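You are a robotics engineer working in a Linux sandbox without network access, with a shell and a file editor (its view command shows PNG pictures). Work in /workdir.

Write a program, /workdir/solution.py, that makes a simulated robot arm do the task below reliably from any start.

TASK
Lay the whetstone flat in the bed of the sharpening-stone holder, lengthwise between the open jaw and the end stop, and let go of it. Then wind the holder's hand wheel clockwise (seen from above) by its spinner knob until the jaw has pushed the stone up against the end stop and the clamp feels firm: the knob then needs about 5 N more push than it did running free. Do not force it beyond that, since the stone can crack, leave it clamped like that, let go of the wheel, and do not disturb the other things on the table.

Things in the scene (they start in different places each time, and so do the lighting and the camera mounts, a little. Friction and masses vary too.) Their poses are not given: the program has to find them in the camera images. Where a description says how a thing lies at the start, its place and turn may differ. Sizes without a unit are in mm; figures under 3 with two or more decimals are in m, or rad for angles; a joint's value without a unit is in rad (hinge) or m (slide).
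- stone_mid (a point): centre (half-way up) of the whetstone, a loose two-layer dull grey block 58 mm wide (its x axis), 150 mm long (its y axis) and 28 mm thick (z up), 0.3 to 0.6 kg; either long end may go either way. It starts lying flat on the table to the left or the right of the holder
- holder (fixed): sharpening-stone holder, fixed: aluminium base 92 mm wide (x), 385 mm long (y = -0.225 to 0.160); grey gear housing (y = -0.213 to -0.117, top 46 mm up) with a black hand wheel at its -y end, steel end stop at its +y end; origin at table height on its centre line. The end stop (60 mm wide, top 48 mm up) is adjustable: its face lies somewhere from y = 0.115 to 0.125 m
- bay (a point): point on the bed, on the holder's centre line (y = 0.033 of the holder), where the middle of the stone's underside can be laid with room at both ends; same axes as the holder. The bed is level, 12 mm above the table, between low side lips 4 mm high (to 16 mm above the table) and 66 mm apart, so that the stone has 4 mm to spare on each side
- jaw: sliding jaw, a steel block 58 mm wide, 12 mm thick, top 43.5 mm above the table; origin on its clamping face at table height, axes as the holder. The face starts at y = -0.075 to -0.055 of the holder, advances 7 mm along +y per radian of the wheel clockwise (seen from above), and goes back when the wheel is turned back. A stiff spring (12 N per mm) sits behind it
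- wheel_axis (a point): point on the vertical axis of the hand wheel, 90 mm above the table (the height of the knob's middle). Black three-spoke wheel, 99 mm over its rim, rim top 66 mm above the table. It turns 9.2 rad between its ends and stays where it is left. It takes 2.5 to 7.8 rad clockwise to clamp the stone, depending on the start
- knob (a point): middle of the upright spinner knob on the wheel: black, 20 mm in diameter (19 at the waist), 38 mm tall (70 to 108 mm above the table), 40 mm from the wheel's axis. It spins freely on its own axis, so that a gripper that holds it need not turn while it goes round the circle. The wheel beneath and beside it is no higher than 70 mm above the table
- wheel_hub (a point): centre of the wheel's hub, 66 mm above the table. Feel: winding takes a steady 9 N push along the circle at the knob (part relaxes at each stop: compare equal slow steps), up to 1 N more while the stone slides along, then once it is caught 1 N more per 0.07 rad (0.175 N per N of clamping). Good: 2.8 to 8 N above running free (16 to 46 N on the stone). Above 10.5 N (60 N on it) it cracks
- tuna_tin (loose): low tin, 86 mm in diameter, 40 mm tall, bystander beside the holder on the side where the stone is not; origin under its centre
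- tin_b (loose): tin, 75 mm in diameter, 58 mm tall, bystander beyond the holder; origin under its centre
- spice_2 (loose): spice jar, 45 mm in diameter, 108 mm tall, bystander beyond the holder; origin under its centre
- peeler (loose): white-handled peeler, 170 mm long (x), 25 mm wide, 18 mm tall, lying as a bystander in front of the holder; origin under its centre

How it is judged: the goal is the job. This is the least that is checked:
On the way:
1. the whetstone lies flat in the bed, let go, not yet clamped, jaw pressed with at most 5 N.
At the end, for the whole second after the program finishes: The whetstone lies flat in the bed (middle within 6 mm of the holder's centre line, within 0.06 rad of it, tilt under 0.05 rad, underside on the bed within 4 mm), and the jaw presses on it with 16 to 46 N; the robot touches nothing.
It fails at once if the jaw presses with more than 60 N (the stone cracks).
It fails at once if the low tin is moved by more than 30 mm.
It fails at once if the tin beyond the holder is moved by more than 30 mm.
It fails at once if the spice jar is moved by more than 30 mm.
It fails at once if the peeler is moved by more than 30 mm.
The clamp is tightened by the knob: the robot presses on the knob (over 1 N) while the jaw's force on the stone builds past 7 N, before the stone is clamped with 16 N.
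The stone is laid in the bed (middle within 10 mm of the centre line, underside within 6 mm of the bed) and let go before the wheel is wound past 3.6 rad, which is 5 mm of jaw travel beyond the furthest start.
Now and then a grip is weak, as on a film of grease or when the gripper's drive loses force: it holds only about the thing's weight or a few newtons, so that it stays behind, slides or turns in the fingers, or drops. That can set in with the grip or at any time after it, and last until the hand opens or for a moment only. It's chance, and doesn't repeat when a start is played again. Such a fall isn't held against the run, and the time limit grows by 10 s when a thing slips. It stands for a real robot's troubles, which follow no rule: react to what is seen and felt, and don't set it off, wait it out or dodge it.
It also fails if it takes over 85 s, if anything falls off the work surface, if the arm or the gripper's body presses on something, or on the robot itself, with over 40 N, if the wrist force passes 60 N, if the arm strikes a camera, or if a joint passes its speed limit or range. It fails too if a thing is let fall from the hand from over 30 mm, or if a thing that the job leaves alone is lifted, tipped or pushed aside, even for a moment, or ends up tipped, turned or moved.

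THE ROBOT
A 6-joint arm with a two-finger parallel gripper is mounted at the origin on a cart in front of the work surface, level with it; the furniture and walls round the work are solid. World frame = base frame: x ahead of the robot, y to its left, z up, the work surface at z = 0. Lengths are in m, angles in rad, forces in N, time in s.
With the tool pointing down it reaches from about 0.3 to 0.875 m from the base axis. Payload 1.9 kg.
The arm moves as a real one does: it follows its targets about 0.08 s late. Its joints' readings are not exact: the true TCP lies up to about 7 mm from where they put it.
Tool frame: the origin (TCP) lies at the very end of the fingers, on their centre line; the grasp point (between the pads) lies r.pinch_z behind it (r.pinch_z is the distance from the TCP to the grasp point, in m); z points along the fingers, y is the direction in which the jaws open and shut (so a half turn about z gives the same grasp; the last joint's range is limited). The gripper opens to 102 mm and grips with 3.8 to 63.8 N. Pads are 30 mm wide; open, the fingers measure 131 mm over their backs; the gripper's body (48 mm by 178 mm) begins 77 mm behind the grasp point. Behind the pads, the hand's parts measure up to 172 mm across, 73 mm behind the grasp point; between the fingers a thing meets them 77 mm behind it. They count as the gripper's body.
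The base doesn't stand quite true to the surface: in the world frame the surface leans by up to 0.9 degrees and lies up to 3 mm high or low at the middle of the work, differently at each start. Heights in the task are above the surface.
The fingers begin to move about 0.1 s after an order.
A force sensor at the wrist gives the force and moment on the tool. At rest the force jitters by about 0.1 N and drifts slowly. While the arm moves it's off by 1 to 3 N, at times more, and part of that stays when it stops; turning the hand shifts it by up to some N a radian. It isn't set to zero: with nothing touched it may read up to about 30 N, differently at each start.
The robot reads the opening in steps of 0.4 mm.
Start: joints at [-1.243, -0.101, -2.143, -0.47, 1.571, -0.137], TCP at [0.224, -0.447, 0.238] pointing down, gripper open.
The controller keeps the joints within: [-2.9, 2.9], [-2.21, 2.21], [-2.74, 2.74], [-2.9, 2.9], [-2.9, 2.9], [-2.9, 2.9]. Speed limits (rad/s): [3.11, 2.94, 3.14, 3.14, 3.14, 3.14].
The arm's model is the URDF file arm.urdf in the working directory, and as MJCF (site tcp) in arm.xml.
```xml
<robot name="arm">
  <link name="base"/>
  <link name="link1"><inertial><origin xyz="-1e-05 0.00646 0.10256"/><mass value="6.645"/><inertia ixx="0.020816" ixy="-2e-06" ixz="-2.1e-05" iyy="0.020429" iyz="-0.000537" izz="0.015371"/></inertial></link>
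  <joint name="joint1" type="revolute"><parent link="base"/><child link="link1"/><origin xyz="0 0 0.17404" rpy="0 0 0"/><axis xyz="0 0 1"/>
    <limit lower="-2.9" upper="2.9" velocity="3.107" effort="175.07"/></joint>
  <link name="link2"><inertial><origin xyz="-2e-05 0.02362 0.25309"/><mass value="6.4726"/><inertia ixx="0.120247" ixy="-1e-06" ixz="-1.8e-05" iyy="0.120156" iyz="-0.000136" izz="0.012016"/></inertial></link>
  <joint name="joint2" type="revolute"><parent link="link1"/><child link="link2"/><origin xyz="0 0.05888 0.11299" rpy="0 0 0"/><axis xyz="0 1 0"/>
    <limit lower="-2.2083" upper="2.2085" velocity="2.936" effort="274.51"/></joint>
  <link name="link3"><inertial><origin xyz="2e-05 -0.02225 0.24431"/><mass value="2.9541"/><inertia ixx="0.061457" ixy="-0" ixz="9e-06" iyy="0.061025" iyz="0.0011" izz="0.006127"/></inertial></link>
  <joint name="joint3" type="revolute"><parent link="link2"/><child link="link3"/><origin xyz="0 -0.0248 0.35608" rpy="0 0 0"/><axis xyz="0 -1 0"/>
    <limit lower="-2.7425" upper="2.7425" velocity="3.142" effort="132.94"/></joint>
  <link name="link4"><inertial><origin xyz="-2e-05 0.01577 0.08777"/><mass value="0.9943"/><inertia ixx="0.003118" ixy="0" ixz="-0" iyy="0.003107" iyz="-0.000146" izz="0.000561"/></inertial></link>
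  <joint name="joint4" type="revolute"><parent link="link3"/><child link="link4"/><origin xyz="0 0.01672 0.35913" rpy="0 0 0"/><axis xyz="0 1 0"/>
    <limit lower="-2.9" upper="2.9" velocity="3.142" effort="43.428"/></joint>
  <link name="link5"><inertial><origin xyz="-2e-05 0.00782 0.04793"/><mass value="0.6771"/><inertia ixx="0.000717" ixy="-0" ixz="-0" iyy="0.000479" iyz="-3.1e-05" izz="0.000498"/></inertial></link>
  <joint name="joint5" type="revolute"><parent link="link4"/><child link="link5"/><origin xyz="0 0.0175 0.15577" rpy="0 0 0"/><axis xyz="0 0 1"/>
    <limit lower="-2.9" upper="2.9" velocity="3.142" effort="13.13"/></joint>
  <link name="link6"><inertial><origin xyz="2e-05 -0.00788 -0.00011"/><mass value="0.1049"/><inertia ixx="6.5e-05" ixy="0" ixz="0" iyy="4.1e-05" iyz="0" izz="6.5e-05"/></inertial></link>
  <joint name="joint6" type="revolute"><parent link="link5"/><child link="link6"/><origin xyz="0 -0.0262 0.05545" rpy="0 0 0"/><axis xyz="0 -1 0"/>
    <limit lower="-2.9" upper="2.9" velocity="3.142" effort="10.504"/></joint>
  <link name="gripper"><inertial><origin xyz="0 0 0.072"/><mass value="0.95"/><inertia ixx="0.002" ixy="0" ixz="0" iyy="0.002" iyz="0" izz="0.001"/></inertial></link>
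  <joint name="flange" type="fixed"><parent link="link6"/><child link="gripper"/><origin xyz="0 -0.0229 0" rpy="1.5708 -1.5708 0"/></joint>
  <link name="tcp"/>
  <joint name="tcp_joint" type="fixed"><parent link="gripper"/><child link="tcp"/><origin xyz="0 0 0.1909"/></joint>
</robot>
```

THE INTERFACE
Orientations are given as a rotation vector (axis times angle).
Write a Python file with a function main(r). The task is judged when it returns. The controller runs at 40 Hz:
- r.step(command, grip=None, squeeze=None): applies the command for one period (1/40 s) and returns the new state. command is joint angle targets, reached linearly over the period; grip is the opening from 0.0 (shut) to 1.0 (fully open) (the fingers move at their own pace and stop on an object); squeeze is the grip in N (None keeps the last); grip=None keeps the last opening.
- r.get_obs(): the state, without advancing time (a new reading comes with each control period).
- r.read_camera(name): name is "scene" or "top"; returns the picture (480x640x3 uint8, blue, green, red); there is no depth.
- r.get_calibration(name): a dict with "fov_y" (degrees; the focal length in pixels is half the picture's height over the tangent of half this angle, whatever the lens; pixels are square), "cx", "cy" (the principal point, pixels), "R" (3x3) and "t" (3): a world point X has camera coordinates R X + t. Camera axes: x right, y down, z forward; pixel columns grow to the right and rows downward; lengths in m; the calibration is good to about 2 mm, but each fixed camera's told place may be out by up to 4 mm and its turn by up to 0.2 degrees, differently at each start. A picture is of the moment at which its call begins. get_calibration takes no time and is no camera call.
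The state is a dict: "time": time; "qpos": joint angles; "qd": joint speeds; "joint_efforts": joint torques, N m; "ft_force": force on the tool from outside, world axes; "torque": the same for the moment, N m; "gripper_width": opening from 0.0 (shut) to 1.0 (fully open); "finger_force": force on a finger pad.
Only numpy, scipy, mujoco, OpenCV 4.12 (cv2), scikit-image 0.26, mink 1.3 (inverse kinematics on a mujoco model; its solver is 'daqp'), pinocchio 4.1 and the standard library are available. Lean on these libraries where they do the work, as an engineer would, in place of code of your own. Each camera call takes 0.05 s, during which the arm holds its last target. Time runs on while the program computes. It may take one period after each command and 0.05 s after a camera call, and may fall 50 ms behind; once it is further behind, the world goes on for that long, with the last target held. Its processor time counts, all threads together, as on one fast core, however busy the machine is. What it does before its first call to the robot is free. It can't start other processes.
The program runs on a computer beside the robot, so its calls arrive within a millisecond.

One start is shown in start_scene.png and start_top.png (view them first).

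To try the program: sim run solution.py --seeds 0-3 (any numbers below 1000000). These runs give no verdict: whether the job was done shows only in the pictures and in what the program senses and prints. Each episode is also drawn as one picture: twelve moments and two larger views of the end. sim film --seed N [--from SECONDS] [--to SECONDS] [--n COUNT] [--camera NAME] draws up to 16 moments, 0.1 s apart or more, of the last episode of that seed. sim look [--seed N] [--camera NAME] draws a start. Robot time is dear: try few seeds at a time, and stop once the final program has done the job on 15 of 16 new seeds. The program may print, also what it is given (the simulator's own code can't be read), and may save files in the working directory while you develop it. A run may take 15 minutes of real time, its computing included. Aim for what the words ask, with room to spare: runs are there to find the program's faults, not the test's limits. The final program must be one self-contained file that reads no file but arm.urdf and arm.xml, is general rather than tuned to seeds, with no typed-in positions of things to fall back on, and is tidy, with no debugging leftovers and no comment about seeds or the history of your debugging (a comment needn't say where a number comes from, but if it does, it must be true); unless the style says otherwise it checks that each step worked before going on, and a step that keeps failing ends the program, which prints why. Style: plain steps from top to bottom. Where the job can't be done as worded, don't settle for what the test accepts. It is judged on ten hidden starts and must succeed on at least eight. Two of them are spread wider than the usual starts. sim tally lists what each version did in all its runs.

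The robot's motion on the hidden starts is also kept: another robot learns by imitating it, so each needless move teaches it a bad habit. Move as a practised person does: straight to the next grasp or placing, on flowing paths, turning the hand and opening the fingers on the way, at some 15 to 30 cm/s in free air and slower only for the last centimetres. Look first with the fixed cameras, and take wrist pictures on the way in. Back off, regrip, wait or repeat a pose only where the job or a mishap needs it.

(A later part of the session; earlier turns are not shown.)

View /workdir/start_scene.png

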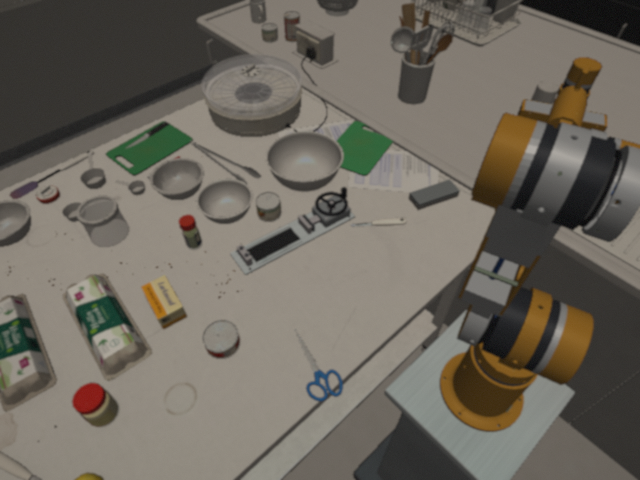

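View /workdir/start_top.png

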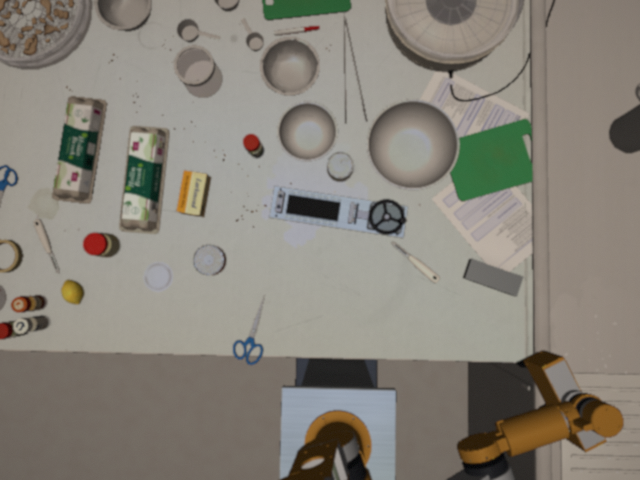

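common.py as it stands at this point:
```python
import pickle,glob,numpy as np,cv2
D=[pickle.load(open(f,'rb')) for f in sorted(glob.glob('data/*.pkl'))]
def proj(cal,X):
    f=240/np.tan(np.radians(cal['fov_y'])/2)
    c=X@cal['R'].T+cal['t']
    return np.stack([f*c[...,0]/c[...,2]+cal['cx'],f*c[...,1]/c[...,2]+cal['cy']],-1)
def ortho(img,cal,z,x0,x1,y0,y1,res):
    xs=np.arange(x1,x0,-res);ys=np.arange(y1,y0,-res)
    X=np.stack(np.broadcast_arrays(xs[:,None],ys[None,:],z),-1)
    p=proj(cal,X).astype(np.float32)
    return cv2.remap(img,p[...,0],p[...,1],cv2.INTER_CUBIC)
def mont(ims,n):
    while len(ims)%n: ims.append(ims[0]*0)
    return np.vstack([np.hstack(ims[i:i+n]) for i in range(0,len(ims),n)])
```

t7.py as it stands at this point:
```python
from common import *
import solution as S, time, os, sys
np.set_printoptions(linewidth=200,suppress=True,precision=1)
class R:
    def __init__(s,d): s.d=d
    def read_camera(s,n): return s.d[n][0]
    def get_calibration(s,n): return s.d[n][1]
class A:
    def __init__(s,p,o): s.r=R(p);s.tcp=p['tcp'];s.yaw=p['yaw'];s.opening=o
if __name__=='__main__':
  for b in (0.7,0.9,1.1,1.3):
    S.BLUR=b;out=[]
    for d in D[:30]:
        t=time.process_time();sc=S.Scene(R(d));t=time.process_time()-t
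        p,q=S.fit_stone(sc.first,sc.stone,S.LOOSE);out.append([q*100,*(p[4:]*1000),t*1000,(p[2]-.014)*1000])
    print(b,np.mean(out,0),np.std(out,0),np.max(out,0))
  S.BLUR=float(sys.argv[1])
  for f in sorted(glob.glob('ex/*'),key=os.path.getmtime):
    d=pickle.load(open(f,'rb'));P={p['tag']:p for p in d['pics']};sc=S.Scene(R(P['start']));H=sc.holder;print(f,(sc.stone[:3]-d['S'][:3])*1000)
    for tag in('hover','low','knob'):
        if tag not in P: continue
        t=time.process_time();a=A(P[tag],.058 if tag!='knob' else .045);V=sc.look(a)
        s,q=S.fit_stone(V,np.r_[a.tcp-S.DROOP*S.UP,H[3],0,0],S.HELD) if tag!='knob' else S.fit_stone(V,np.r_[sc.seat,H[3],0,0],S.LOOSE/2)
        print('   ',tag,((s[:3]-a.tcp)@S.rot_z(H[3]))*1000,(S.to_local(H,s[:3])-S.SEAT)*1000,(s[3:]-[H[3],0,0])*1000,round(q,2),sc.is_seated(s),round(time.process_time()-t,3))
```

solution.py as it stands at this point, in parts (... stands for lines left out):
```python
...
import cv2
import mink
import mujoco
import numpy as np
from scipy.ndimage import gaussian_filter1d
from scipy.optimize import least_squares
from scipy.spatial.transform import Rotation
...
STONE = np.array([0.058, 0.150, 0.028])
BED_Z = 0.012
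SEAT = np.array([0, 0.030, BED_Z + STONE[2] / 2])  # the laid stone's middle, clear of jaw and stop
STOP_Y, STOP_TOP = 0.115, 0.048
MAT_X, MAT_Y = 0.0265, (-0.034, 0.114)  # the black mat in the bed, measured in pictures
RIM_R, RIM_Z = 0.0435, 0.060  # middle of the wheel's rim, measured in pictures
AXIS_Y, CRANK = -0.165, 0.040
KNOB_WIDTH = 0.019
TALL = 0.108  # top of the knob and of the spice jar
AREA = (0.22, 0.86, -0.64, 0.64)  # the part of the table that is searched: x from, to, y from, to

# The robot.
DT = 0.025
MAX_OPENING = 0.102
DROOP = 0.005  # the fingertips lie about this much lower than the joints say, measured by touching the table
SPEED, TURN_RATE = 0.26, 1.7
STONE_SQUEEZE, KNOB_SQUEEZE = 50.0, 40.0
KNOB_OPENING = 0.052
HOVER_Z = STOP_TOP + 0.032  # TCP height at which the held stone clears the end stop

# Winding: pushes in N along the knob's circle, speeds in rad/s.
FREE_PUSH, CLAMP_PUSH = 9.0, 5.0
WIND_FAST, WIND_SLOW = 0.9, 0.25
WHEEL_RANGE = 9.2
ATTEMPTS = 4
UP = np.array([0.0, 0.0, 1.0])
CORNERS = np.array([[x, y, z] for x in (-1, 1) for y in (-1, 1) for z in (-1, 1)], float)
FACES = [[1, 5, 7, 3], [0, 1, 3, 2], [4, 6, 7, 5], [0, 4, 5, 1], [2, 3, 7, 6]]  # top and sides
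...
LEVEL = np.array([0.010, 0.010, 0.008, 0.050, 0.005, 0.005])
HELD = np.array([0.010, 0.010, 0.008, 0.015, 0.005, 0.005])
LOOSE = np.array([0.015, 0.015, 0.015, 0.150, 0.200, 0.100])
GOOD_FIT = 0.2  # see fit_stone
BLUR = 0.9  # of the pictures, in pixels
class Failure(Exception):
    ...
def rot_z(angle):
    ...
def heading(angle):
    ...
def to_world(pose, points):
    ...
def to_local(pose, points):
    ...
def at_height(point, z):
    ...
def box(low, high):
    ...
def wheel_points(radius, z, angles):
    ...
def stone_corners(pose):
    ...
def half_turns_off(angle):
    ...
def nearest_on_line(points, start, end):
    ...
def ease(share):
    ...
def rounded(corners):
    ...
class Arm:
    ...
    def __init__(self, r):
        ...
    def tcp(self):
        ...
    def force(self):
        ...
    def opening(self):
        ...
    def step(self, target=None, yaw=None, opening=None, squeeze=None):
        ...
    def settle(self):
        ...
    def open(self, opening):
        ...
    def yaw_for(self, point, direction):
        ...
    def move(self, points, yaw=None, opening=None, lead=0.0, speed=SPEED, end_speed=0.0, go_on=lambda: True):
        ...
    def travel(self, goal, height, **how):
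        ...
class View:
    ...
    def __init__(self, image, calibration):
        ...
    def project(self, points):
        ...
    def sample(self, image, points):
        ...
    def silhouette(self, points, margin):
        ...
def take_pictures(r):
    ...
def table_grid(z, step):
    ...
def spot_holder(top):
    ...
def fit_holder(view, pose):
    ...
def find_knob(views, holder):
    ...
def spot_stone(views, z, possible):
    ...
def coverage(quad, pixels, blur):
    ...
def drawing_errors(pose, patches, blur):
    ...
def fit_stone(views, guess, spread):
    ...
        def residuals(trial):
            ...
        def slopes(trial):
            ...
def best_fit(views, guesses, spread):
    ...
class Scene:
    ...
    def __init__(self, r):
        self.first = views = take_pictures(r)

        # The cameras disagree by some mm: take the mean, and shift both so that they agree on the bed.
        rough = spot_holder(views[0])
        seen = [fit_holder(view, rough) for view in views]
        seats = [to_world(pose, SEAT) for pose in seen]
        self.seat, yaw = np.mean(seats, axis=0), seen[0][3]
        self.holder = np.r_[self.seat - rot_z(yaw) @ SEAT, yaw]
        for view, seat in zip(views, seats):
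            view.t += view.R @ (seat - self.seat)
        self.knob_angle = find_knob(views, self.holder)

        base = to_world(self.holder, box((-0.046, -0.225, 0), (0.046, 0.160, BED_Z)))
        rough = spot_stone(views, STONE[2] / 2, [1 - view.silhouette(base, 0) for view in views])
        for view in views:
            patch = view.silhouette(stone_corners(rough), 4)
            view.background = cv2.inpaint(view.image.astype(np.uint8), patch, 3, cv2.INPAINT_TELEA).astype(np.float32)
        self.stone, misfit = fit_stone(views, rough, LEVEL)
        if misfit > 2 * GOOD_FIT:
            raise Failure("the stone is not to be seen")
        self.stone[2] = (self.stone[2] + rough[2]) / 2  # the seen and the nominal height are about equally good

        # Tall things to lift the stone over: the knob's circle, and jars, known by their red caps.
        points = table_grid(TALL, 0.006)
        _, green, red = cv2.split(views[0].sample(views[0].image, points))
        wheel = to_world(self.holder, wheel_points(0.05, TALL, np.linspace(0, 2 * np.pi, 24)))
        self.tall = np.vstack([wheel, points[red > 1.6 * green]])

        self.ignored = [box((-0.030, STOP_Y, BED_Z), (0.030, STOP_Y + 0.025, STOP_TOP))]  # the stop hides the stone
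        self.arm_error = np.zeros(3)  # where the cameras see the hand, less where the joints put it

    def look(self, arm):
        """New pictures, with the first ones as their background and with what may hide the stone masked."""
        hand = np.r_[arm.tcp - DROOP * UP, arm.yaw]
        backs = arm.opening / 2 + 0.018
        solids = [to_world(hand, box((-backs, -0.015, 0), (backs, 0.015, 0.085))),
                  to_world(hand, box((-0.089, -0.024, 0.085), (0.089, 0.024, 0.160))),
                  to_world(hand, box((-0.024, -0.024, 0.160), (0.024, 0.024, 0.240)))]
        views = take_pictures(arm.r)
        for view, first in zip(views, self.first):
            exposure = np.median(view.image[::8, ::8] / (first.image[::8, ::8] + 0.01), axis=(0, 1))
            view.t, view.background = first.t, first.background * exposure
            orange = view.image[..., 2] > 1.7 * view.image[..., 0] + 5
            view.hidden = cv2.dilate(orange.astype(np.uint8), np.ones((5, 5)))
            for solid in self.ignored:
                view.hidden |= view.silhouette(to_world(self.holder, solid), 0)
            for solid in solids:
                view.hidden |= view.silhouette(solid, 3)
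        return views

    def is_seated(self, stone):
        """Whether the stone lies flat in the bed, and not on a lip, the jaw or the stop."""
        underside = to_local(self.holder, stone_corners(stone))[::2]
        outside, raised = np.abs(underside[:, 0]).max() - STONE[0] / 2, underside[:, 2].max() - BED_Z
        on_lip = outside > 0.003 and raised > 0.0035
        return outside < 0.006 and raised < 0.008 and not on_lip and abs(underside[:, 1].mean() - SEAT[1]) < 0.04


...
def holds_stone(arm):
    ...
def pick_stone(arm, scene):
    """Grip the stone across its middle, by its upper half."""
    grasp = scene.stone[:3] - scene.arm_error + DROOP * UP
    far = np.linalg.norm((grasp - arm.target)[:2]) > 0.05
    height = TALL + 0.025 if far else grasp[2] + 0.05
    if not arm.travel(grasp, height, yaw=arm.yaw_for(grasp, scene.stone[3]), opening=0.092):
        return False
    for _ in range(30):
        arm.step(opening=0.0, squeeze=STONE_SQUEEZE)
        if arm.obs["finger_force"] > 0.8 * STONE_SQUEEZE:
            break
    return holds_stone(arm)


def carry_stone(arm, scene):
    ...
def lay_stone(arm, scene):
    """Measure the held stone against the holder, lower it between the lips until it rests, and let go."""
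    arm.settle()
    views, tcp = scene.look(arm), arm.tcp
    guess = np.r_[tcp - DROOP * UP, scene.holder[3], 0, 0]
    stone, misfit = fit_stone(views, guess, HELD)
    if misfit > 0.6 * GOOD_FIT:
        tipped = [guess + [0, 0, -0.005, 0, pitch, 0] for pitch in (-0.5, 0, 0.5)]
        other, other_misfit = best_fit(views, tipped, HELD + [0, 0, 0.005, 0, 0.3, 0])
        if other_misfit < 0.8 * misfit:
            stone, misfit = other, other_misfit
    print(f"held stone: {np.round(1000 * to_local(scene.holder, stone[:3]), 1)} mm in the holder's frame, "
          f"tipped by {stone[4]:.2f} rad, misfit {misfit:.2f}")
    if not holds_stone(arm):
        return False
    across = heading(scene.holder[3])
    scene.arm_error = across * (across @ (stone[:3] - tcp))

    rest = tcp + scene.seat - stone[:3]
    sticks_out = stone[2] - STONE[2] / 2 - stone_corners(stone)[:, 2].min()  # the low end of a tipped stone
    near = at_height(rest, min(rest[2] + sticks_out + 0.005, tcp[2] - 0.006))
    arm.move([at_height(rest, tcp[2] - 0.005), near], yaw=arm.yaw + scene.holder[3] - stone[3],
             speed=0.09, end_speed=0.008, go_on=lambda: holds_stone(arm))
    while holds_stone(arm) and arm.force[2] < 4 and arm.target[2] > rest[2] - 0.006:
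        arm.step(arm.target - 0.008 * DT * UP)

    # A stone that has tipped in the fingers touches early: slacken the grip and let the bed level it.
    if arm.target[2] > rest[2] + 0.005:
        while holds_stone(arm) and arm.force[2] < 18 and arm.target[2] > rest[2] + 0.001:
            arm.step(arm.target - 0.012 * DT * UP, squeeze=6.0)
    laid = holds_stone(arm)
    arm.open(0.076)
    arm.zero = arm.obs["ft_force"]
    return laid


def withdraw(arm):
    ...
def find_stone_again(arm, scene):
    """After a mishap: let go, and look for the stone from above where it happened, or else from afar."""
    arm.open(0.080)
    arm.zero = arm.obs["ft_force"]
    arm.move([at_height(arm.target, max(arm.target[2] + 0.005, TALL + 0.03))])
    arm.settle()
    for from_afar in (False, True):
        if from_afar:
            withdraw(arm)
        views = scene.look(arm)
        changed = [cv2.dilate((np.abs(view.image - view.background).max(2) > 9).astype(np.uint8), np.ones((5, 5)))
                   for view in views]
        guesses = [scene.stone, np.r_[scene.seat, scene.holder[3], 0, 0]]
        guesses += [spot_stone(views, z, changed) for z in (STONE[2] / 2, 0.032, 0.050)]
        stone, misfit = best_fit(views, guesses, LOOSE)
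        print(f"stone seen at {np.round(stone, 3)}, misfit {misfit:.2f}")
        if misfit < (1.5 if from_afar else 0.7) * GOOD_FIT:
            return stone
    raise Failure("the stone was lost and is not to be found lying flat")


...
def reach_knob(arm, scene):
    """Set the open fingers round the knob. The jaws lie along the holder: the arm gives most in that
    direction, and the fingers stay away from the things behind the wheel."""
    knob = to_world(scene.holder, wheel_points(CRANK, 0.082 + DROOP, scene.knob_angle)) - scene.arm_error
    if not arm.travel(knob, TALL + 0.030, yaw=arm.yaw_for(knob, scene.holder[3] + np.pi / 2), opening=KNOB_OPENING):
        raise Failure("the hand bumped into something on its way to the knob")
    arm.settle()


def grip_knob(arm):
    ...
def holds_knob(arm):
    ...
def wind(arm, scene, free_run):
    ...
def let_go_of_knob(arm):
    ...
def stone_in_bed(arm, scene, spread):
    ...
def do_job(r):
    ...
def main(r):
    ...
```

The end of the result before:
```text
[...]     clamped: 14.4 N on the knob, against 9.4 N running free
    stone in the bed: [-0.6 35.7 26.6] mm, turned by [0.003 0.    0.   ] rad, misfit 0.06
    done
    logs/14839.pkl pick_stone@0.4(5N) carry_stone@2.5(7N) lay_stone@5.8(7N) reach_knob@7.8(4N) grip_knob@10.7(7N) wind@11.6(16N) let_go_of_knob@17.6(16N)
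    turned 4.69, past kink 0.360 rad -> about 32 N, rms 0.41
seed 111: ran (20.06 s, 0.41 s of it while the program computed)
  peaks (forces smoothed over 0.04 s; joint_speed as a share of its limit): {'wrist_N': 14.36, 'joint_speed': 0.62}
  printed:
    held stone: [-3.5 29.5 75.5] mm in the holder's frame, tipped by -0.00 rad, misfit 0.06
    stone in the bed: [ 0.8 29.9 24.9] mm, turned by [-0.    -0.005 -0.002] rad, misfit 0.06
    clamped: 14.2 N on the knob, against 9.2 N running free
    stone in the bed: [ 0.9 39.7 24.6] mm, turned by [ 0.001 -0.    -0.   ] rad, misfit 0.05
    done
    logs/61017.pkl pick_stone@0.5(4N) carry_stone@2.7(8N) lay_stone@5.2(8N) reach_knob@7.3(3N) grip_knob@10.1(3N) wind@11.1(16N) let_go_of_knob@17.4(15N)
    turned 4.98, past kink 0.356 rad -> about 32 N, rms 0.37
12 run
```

```bash
cd /workdir; python3 -c "
from common import *
np.set_printoptions(linewidth=200,suppress=True,precision=3)
for f,a,b in (('28692',4.7,5.7),('00700',3.2,4.0)):
  for l in pickle.load(open(f'logs/{f}.pkl','rb'))['log']:
    if a<l['time']<b: print(round(l['time'],2),l['tag'],l['tcp'],l['ft_force']-l['zero'],round(l['gripper_width']*102,1),round(l['finger_force'],1))
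"; sim film --seed 106 --from 2.9 --to 14 --n 12
```

```text
4.72 pick_stone [0.533 0.316 0.021] [ 4.574 -7.019 -0.607] 66.8 2.2
4.75 pick_stone [0.533 0.315 0.021] [ 0.492 -0.594 -0.597] 59.3 0.4
4.78 pick_stone [0.533 0.315 0.021] [-0.787  1.385  0.177] 57.8 50.0
4.8 carry_stone [0.533 0.315 0.021] [-0.293  0.461 -0.295] 57.8 50.0
4.83 carry_stone [0.533 0.315 0.021] [-0.349  0.674 -0.304] 57.8 50.0
4.85 carry_stone [0.533 0.315 0.021] [-0.304  0.734 -0.312] 57.8 50.0
4.88 carry_stone [0.533 0.315 0.021] [-0.37  0.69 -0.36] 57.8 50.0
4.9 carry_stone [0.533 0.315 0.021] [ 0.302  0.794 -1.562] 57.8 50.0
4.92 carry_stone [0.533 0.315 0.021] [-0.176  0.49  -3.564] 57.8 50.0
4.95 carry_stone [0.533 0.315 0.021] [-0.784  0.521 -5.455] 57.8 50.0
4.97 carry_stone [0.532 0.315 0.021] [-0.344 -0.219 -5.525] 57.8 50.0
5.0 carry_stone [0.532 0.315 0.021] [-0.852  0.62  -6.485] 57.8 50.0
5.03 carry_stone [0.532 0.315 0.022] [-1.504 -0.116 -6.387] 57.8 50.0
5.05 carry_stone [0.531 0.315 0.023] [-0.713 -0.17  -6.44 ] 57.5 50.0
5.08 carry_stone [0.531 0.314 0.025] [-1.11  -1.043 -6.098] 57.5 50.0
5.1 carry_stone [0.531 0.314 0.028] [-1.223 -0.85  -5.932] 57.5 50.0
5.12 carry_stone [0.53  0.314 0.031] [-0.869 -0.932 -6.909] 57.5 50.0
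5.15 carry_stone [0.53  0.314 0.035] [-1.062 -0.332 -6.259] 57.5 50.0
5.17 carry_stone [0.531 0.314 0.04 ] [-0.877  0.969 -5.109] 57.1 50.0
5.2 carry_stone [0.531 0.314 0.046] [-5.001  2.839  7.873] 55.6 47.9
5.22 carry_stone [0.531 0.314 0.051] [ 0.14   1.626 -0.764] 40.7 0.0
5.25 carry_stone [0.532 0.313 0.058] [ 0.26   2.797 -0.161] 25.7 0.0
5.28 carry_stone [0.533 0.311 0.064] [-0.337  1.     0.781] 15.3 0.0
5.3 carry_stone [0.534 0.308 0.07 ] [0.26  1.482 2.295] 9.0 0.0
5.33 carry_stone [0.535 0.304 0.076] [-2.181  1.145  3.435] 5.2 0.0
5.35 carry_stone [0.537 0.3   0.08 ] [-1.125  0.638  2.92 ] 3.0 0.0
5.38 carry_stone [0.538 0.295 0.083] [-1.029  0.268  2.407] 1.9 0.0
5.4 carry_stone [0.539 0.291 0.085] [-0.018  0.329  1.475] 1.1 0.0
5.42 carry_stone [0.539 0.287 0.086] [ 0.41  -0.121  1.103] 0.7 0.0
5.45 find_stone_again [0.54  0.283 0.086] [ 0.309 -0.847  0.346] 0.4 0.0
5.47 find_stone_again [0.54  0.281 0.086] [ 0.256 -0.97   0.496] 0.4 0.0
5.5 find_stone_again [0.54  0.279 0.085] [ 0.264 -0.494 -0.029] 0.4 0.0
5.53 find_stone_again [0.539 0.278 0.084] [-0.104 -0.035 -0.234] 0.4 0.0
5.55 find_stone_again [0.539 0.278 0.083] [ 0.229  0.319 -0.141] 2.6 0.0
5.58 find_stone_again [0.539 0.278 0.082] [-0.025  0.183 -0.306] 7.1 0.0
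5.6 find_stone_again [0.538 0.278 0.081] [-0.399 -0.107 -0.51 ] 12.7 0.0
5.62 find_stone_again [0.538 0.278 0.08 ] [-0.383  0.039 -0.574] 19.0 0.0
5.65 find_stone_again [0.537 0.278 0.08 ] [-0.546  0.286 -0.595] 25.7 0.0
5.67 find_stone_again [0.537 0.278 0.079] [-0.539  0.386 -0.255] 32.8 0.0
3.21 pick_stone [ 0.622 -0.302  0.019] [ 0.279 -0.194  0.369] 73.5 0.0
3.23 pick_stone [ 0.622 -0.302  0.019] [ 0.359 -0.034  0.39 ] 66.4 0.0
3.26 pick_stone [ 0.622 -0.302  0.019] [5.036 0.704 2.377] 59.3 0.0
3.28 pick_stone [ 0.622 -0.302  0.019] [ 1.435 -0.781  2.093] 57.8 50.0
3.31 carry_stone [ 0.622 -0.302  0.019] [-0.807  0.664  1.635] 57.8 50.0
3.33 carry_stone [ 0.622 -0.302  0.019] [-0.439  0.54   0.969] 57.8 50.0
3.36 carry_stone [ 0.622 -0.302  0.019] [-0.463  0.49   0.886] 57.8 50.0
3.38 carry_stone [ 0.622 -0.302  0.019] [-0.051  0.257  0.317] 57.8 50.0
3.41 carry_stone [ 0.622 -0.302  0.019] [ 0.835 -0.466 -2.799] 57.8 50.0
3.43 carry_stone [ 0.622 -0.302  0.019] [ 1.359 -0.432 -1.979] 57.8 50.0
3.46 carry_stone [ 0.622 -0.302  0.019] [ 1.418 -0.486 -2.743] 57.8 37.1
3.48 carry_stone [ 0.622 -0.302  0.02 ] [ 1.5   -0.35  -3.489] 57.8 33.5
3.51 carry_stone [ 0.622 -0.302  0.02 ] [ 1.545 -0.614 -3.351] 57.8 32.4
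3.53 carry_stone [ 0.621 -0.302  0.021] [ 1.582 -0.09  -3.948] 57.8 32.0
3.56 carry_stone [ 0.621 -0.302  0.023] [ 1.409 -0.607 -3.257] 57.8 31.8
3.58 carry_stone [ 0.621 -0.301  0.025] [ 1.162 -0.039 -3.16 ] 57.5 31.8
3.61 carry_stone [ 0.621 -0.301  0.027] [ 9.927 -0.306  4.111] 51.5 2.5
3.63 carry_stone [ 0.621 -0.301  0.031] [ 3.257 -1.173 -0.616] 36.6 0.0
3.66 carry_stone [ 0.621 -0.302  0.036] [ 0.481 -0.436 -1.104] 22.4 0.0
3.68 carry_stone [ 0.621 -0.302  0.041] [ 0.33   0.113 -2.124] 13.1 0.0
3.71 carry_stone [ 0.622 -0.302  0.046] [ 0.537 -0.783 -1.797] 7.8 0.0
3.73 carry_stone [ 0.622 -0.302  0.052] [0.778 0.545 0.774] 4.5 0.0
3.76 carry_stone [ 0.622 -0.302  0.057] [-0.303  1.739  1.155] 2.6 0.0
3.78 carry_stone [ 0.623 -0.302  0.062] [-0.6    0.428  1.484] 1.5 0.0
3.81 carry_stone [ 0.623 -0.303  0.066] [-0.115  0.173  2.049] 1.1 0.0
3.83 find_stone_again [ 0.623 -0.303  0.07 ] [-0.248 -0.434  1.726] 0.7 0.0
3.86 find_stone_again [ 0.624 -0.303  0.073] [ 1.409 -0.793  1.236] 0.4 0.0
3.88 find_stone_again [ 0.624 -0.303  0.074] [ 0.84  -0.344  1.458] 0.4 0.0
3.91 find_stone_again [ 0.624 -0.303  0.075] [0.982 0.179 0.288] 0.4 0.0
3.93 find_stone_again [ 0.623 -0.303  0.074] [ 0.466 -0.883  0.47 ] 2.6 0.0
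3.96 find_stone_again [ 0.623 -0.303  0.073] [ 0.306 -0.171 -0.331] 7.1 0.0
3.98 find_stone_again [ 0.623 -0.303  0.072] [ 0.388  0.253 -0.554] 12.7 0.0
picture: /workdir/pics/part_1_106.png
```

View /workdir/pics/part_1_106.png

```bash
cd /workdir; cat > t8.py <<'E'
from t7 import *
ims=[]
for d in D:
    sc=S.Scene(R(d));p=sc.stone
    y,x=np.meshgrid(np.arange(-.11,.11,.0012),np.arange(-.11,.11,.0012))
    im=(sc.first[0].sample(sc.first[0].image,S.to_world(np.r_[p[:2],0,p[3]],np.dstack([x,y,x*0+.018])))*1.3).clip(0,255).astype(np.uint8)
    c=lambda a,b:(int((a+.11)/.0012),int((b+.11)/.0012))
    cv2.rectangle(im,c(-.015,-.0605),c(.015,.0605),(0,0,255));cv2.rectangle(im,c(-.024,-.089),c(.024,.089),(255,0,0));ims.append(im)
cv2.imwrite('z.png',mont(ims,10))
E
python3 t8.py
```

View /workdir/z.png

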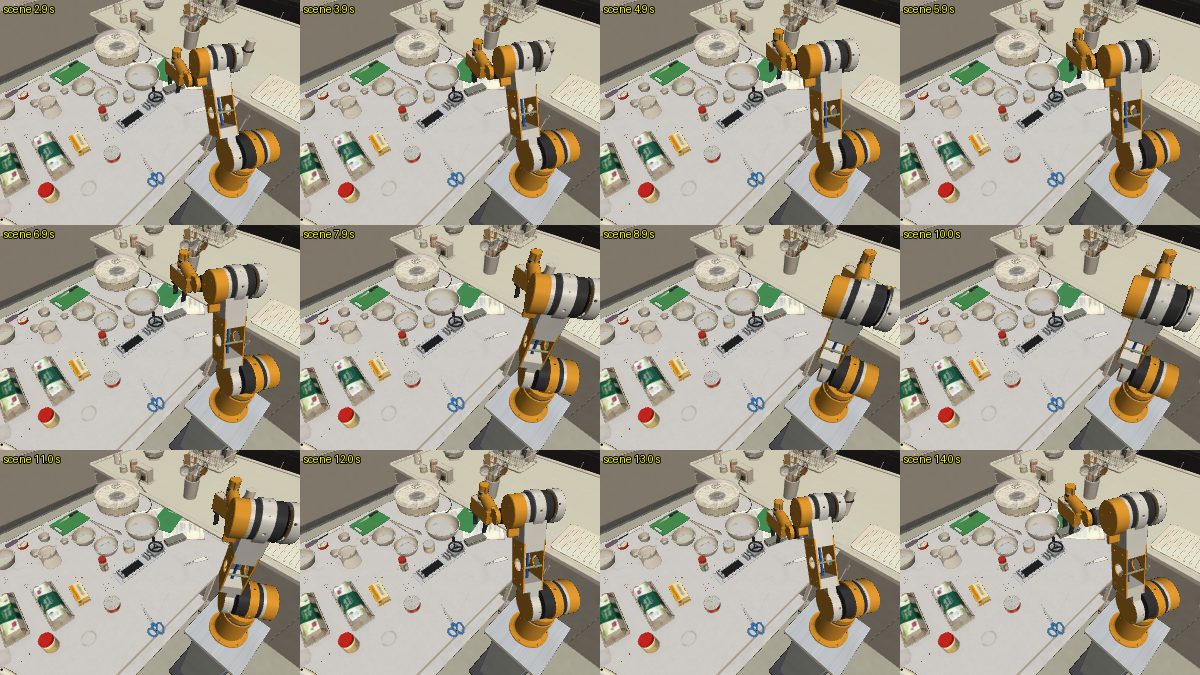

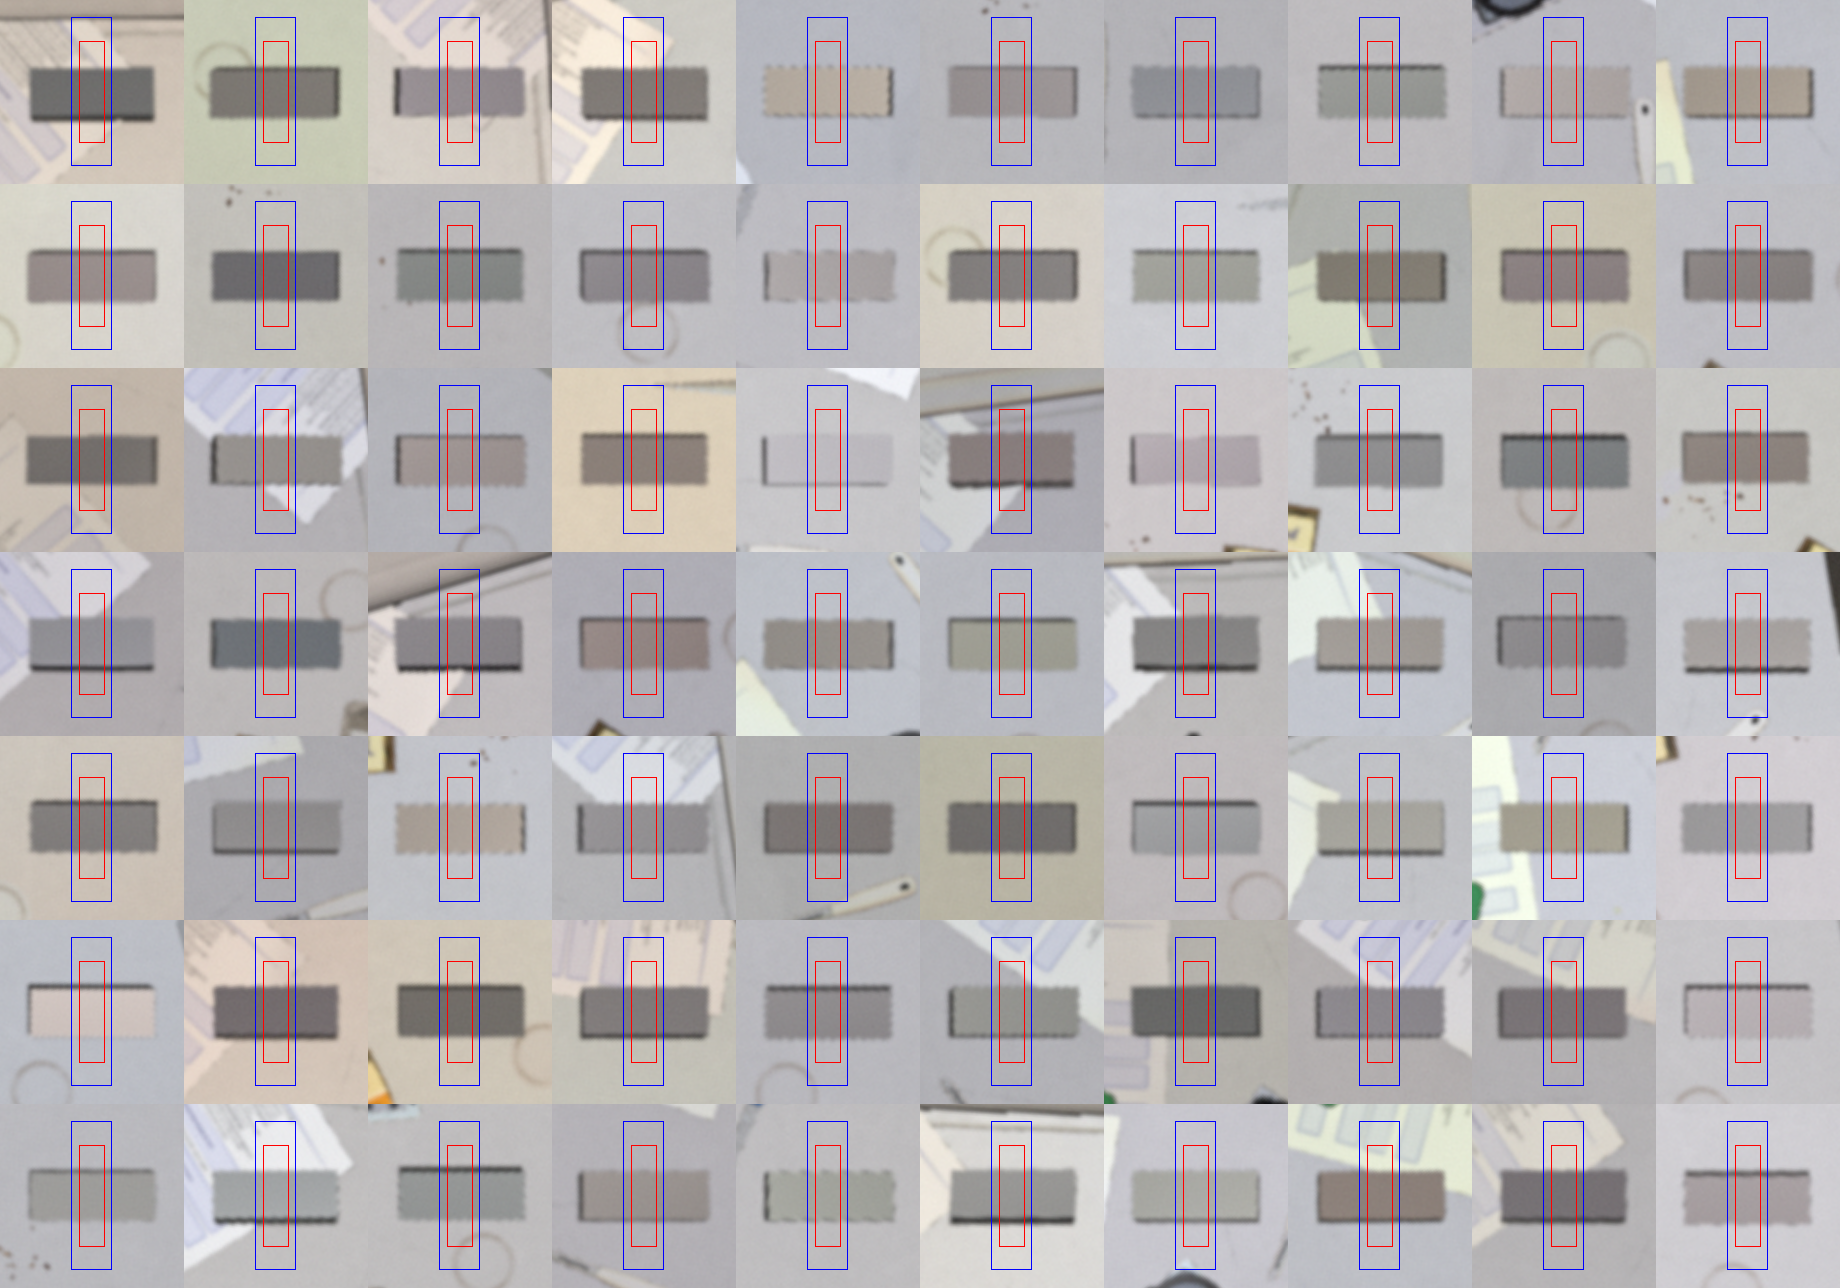

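```bash
cd /workdir; python3 - <<'E'
s=open('solution.py').read()
def rep(a,b):
    global s
    assert a in s,a
    s=s.replace(a,b)
rep('''DROOP = 0.005  # the fingertips lie about this much lower than the joints say, measured by touching the table
''','''DROOP = np.array([-0.003, 0, -0.005])  # measured mean of where the TCP is, less where the joints put it
''')
rep("self.arm_error = np.zeros(3)  # where the cameras see the hand, less where the joints put it","self.arm_error = DROOP  # where the cameras see the TCP, less where the joints put it")
rep("np.r_[arm.tcp - DROOP * UP, arm.yaw]","np.r_[arm.tcp + self.arm_error, arm.yaw]")
rep("scene.stone[:3] - scene.arm_error + DROOP * UP","scene.stone[:3] - scene.arm_error")
rep("np.r_[tcp - DROOP * UP,","np.r_[tcp + scene.arm_error,")
rep("scene.arm_error = across * (across @ (stone[:3] - tcp))","scene.arm_error = scene.arm_error + across * (across @ (stone[:3] - guess[:3]))")
rep("0.082 + DROOP","0.082")
rep("opening=0.092","opening=0.088")
rep("outside > 0.003 and","outside > 0.0037 and")
rep('''        guesses = [scene.stone, np.r_[scene.seat, scene.holder[3], 0, 0]]
        guesses += [spot_stone(views, z, changed) for z in (STONE[2] / 2, 0.032, 0.050)]
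        stone, misfit = best_fit(views, guesses, LOOSE)
        print(f"stone seen at {np.round(stone, 3)}, misfit {misfit:.2f}")
        if misfit < (1.5 if from_afar else 0.7) * GOOD_FIT:
            return stone''','''        guesses = [scene.stone, np.r_[scene.seat, scene.holder[3], 0, 0], spot_stone(views, STONE[2] / 2, changed)]
        stone, misfit = best_fit(views, guesses, LOOSE)
        if misfit > 0.6 * GOOD_FIT:  # perhaps it lies on the holder
            stone, misfit = best_fit(views, [stone] + [spot_stone(views, z, changed) for z in (0.032, 0.050)], LOOSE)
        print(f"stone seen at {np.round(stone, 3)}, misfit {misfit:.2f}")
        if misfit < (1.5 if from_afar else 0.8) * GOOD_FIT:
            return stone''')
open('solution.py','w').write(s)
E
cat > fault.py <<'E'

def FAULT(w,tag,arm,grip,squeeze):
    st=w.__dict__.setdefault('st',dict(on=False,done=False,n=0,sq=None,g=None))
    if squeeze is not None: st['sq']=squeeze
    if grip is not None: st['g']=grip
    if st['done']: return grip,squeeze
    if not st['on'] and tag==TAG:
        st['n']+=1
        if eval(WHEN): st['on']=True;st['k']=0;print('FAULT at',round(arm.obs['time'],2),arm.tcp.round(3))
    if st['on']:
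        st['k']+=1
        if st['k']>DUR or (grip is not None and grip>arm.obs['gripper_width']+.02): st['done']=True;return st['g'],st['sq']
        return (OPEN if OPEN else grip),3.8
    return grip,squeeze
E
mk(){ (cat solution.py wrap.py fault.py; echo "TAG='$2';WHEN=\"$3\";DUR=$4;OPEN=$5") > $1; }
mk f1.py carry_stone "abs(arm.target[1])<0.22 and st['n']>25" 5 0.62
mk f2.py wind "st['n']>100" 9999 0
mk f3.py carry_stone "st['n']>25" 9999 0
(sim run f1.py --seeds 120-123; sim run f2.py --seeds 124-125; sim run f3.py --seeds 126-127) | grep -v drawn
```

```text
seed 120: stopped at 6.67 s: the force at the wrist passed 60 N (6.67 s, 0.78 s of it while the program computed)
  peaks (forces smoothed over 0.04 s; joint_speed as a share of its limit): {'wrist_N': 60.83, 'joint_speed': 0.41}
  printed:
    FAULT at 3.79 [ 0.45  -0.242  0.146]
    the stone slipped or is not seated: trying again
    stone seen at [ 0.45  -0.189  0.02   0.038  0.004 -0.176], misfit 0.10
    logs/17167.pkl pick_stone@0.4(7N) carry_stone@2.4(7N) find_stone_again@4.3(2N) pick_stone@5.8(3N)
seed 121: ran (26.85 s, 1.75 s of it while the program computed)
  peaks (forces smoothed over 0.04 s; joint_speed as a share of its limit): {'wrist_N': 16.64, 'joint_speed': 0.63}
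  printed:
    FAULT at 3.62 [ 0.458 -0.25   0.147]
    the stone slipped or is not seated: trying again
    stone seen at [ 0.35  -0.251  0.014  0.085  0.016 -0.03 ], misfit 0.12
    held stone: [-2.4 28.  75.6] mm in the holder's frame, tipped by -0.00 rad, misfit 0.10
    stone in the bed: [ 1.  30.4 26.4] mm, turned by [-0.009  0.001  0.02 ] rad, misfit 0.09
    clamped: 14.5 N on the knob, against 9.4 N running free
    stone in the bed: [ 0.7 39.3 27.1] mm, turned by [-0.003  0.     0.002] rad, misfit 0.08
    done
    logs/14453.pkl pick_stone@0.5(8N) carry_stone@2.8(7N) find_stone_again@4.2(1N) pick_stone@6.4(8N) carry_stone@8.2(8N) lay_stone@10.7(10N) reach_knob@12.5(3N) grip_knob@15.3(16N) wind@16.3(20N) let_go_of_knob@24.2(15N)
    turned 6.42, past kink 0.376 rad -> about 34 N, rms 0.36
seed 122: ran (24.92 s, 0.94 s of it while the program computed)
  peaks (forces smoothed over 0.04 s; joint_speed as a share of its limit): {'wrist_N': 17.82, 'joint_speed': 0.63}
  printed:
    FAULT at 5.79 [0.527 0.245 0.08 ]
    the stone slipped or is not seated: trying again
    stone seen at [ 0.537  0.191  0.019  0.213 -0.004 -0.155], misfit 0.07
    held stone: [-6.1 31.  75.8] mm in the holder's frame, tipped by -0.00 rad, misfit 0.08
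    stone in the bed: [ 3.3 29.9 25.1] mm, turned by [-0.013 -0.012  0.01 ] rad, misfit 0.06
    clamped: 14.2 N on the knob, against 9.1 N running free
    stone in the bed: [ 3.  39.7 24.7] mm, turned by [ 0. -0.  0.] rad, misfit 0.06
    done
    logs/33851.pkl pick_stone@0.5(8N) carry_stone@4.9(8N) find_stone_again@6.3(3N) pick_stone@8.2(6N) carry_stone@9.7(7N) lay_stone@11.1(27N) reach_knob@12.8(3N) grip_knob@15.6(16N) wind@16.6(15N) let_go_of_knob@22.3(15N)
    turned 4.59, past kink 0.349 rad -> about 31 N, rms 0.40
seed 123: ran (27.12 s, 0.94 s of it while the program computed)
  peaks (forces smoothed over 0.04 s; joint_speed as a share of its limit): {'wrist_N': 16.25, 'joint_speed': 0.45}
  printed:
    FAULT at 6.23 [0.496 0.241 0.08 ]
    the stone slipped or is not seated: trying again
    stone seen at [ 0.515  0.195  0.016  2.966 -0.04  -0.027], misfit 0.06
    held stone: [ 1.3 31.8 74.9] mm in the holder's frame, tipped by -0.00 rad, misfit 0.05
    stone in the bed: [ 0.9 30.1 25.8] mm, turned by [-0.01  -0.005  0.021] rad, misfit 0.07
    clamped: 14.3 N on the knob, against 9.3 N running free
    stone in the bed: [ 1.2 40.  25.6] mm, turned by [-0.004  0.     0.   ] rad, misfit 0.06
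    done
    logs/23684.pkl pick_stone@0.5(11N) carry_stone@5.1(8N) find_stone_again@6.8(3N) pick_stone@8.7(6N) carry_stone@10.1(8N) lay_stone@11.9(9N) reach_knob@13.8(4N) grip_knob@16.7(16N) wind@17.6(16N) let_go_of_knob@24.4(16N)
    turned 5.50, past kink 0.350 rad -> about 31 N, rms 0.39
4 run
seed 124: ran (21.55 s, 0.45 s of it while the program computed)
  peaks (forces smoothed over 0.04 s; joint_speed as a share of its limit): {'wrist_N': 14.26, 'joint_speed': 0.62}
  printed:
    held stone: [ 4.2 30.  74.8] mm in the holder's frame, tipped by -0.00 rad, misfit 0.05
    stone in the bed: [ 1.8 30.7 26.2] mm, turned by [-0.006  0.007 -0.003] rad, misfit 0.06
    FAULT at 14.45 [0.647 0.    0.087]
    the knob slipped: gripping it again
    clamped: 14.1 N on the knob, against 9.1 N running free
    stone in the bed: [ 2.  37.  25.5] mm, turned by [-0.004 -0.    -0.   ] rad, misfit 0.06
    done
    logs/59755.pkl pick_stone@0.5(6N) carry_stone@3.1(7N) lay_stone@6.2(8N) reach_knob@8.2(3N) grip_knob@11.0(13N) wind@12.0(17N) grip_knob@15.3(5N) wind@16.1(15N) let_go_of_knob@18.9(15N)
    turned 3.78, past kink 0.352 rad -> about 32 N, rms 0.42
seed 125: ran (22.32 s, 0.5 s of it while the program computed)
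  peaks (forces smoothed over 0.04 s; joint_speed as a share of its limit): {'wrist_N': 15.37, 'joint_speed': 0.64}
  printed:
    held stone: [-1.8 28.4 76.2] mm in the holder's frame, tipped by -0.00 rad, misfit 0.07
    stone in the bed: [ 0.8 30.2 26.6] mm, turned by [-0.009  0.005  0.02 ] rad, misfit 0.06
    FAULT at 13.46 [ 0.47  -0.133  0.087]
    the knob slipped: gripping it again
    clamped: 14.1 N on the knob, against 9.1 N running free
    stone in the bed: [-0.1 38.8 27.2] mm, turned by [-0.     0.     0.001] rad, misfit 0.05
    done
    logs/41029.pkl pick_stone@0.5(9N) carry_stone@2.8(8N) lay_stone@5.5(8N) reach_knob@7.2(3N) grip_knob@10.0(11N) wind@11.0(17N) grip_knob@14.3(12N) wind@15.2(16N) let_go_of_knob@19.7(15N)
    turned 5.56, past kink 0.338 rad -> about 30 N, rms 0.45
2 run
seed 126: ran (20.86 s, 0.43 s of it while the program computed)
  peaks (forces smoothed over 0.04 s; joint_speed as a share of its limit): {'wrist_N': 14.4, 'joint_speed': 0.47}
  printed:
    FAULT at 3.51 [ 0.525 -0.343  0.106]
    held stone: [ 1.5 28.3 78.6] mm in the holder's frame, tipped by -0.00 rad, misfit 0.06
    stone in the bed: [ 1.1 29.9 26. ] mm, turned by [-0.002 -0.006  0.037] rad, misfit 0.05
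    clamped: 14.3 N on the knob, against 9.3 N running free
    stone in the bed: [ 0.9 40.2 28.2] mm, turned by [-0.001 -0.     0.002] rad, misfit 0.05
    done
    logs/27011.pkl pick_stone@0.4(9N) carry_stone@2.9(8N) lay_stone@5.5(7N) reach_knob@7.6(4N) grip_knob@10.4(12N) wind@11.4(15N) let_go_of_knob@18.2(15N)
    turned 5.61, past kink 0.345 rad -> about 31 N, rms 0.33
seed 127: ran (20.29 s, 0.37 s of it while the program computed)
  peaks (forces smoothed over 0.04 s; joint_speed as a share of its limit): {'wrist_N': 16.24, 'joint_speed': 0.63}
  printed:
    FAULT at 3.6 [ 0.518 -0.267  0.104]
    held stone: [-2.2 28.9 69.1] mm in the holder's frame, tipped by -0.00 rad, misfit 0.05
    stone in the bed: [ 1.2 30.1 26.3] mm, turned by [-0.    -0.006  0.033] rad, misfit 0.05
    clamped: 14.4 N on the knob, against 9.3 N running free
    stone in the bed: [ 1.4 38.6 26.3] mm, turned by [ 0.005 -0.     0.001] rad, misfit 0.04
    done
    logs/46558.pkl pick_stone@0.4(5N) carry_stone@3.0(6N) lay_stone@5.4(10N) reach_knob@7.2(3N) grip_knob@10.0(18N) wind@10.9(18N) let_go_of_knob@17.6(15N)
    turned 5.39, past kink 0.385 rad -> about 34 N, rms 0.31
2 run
```

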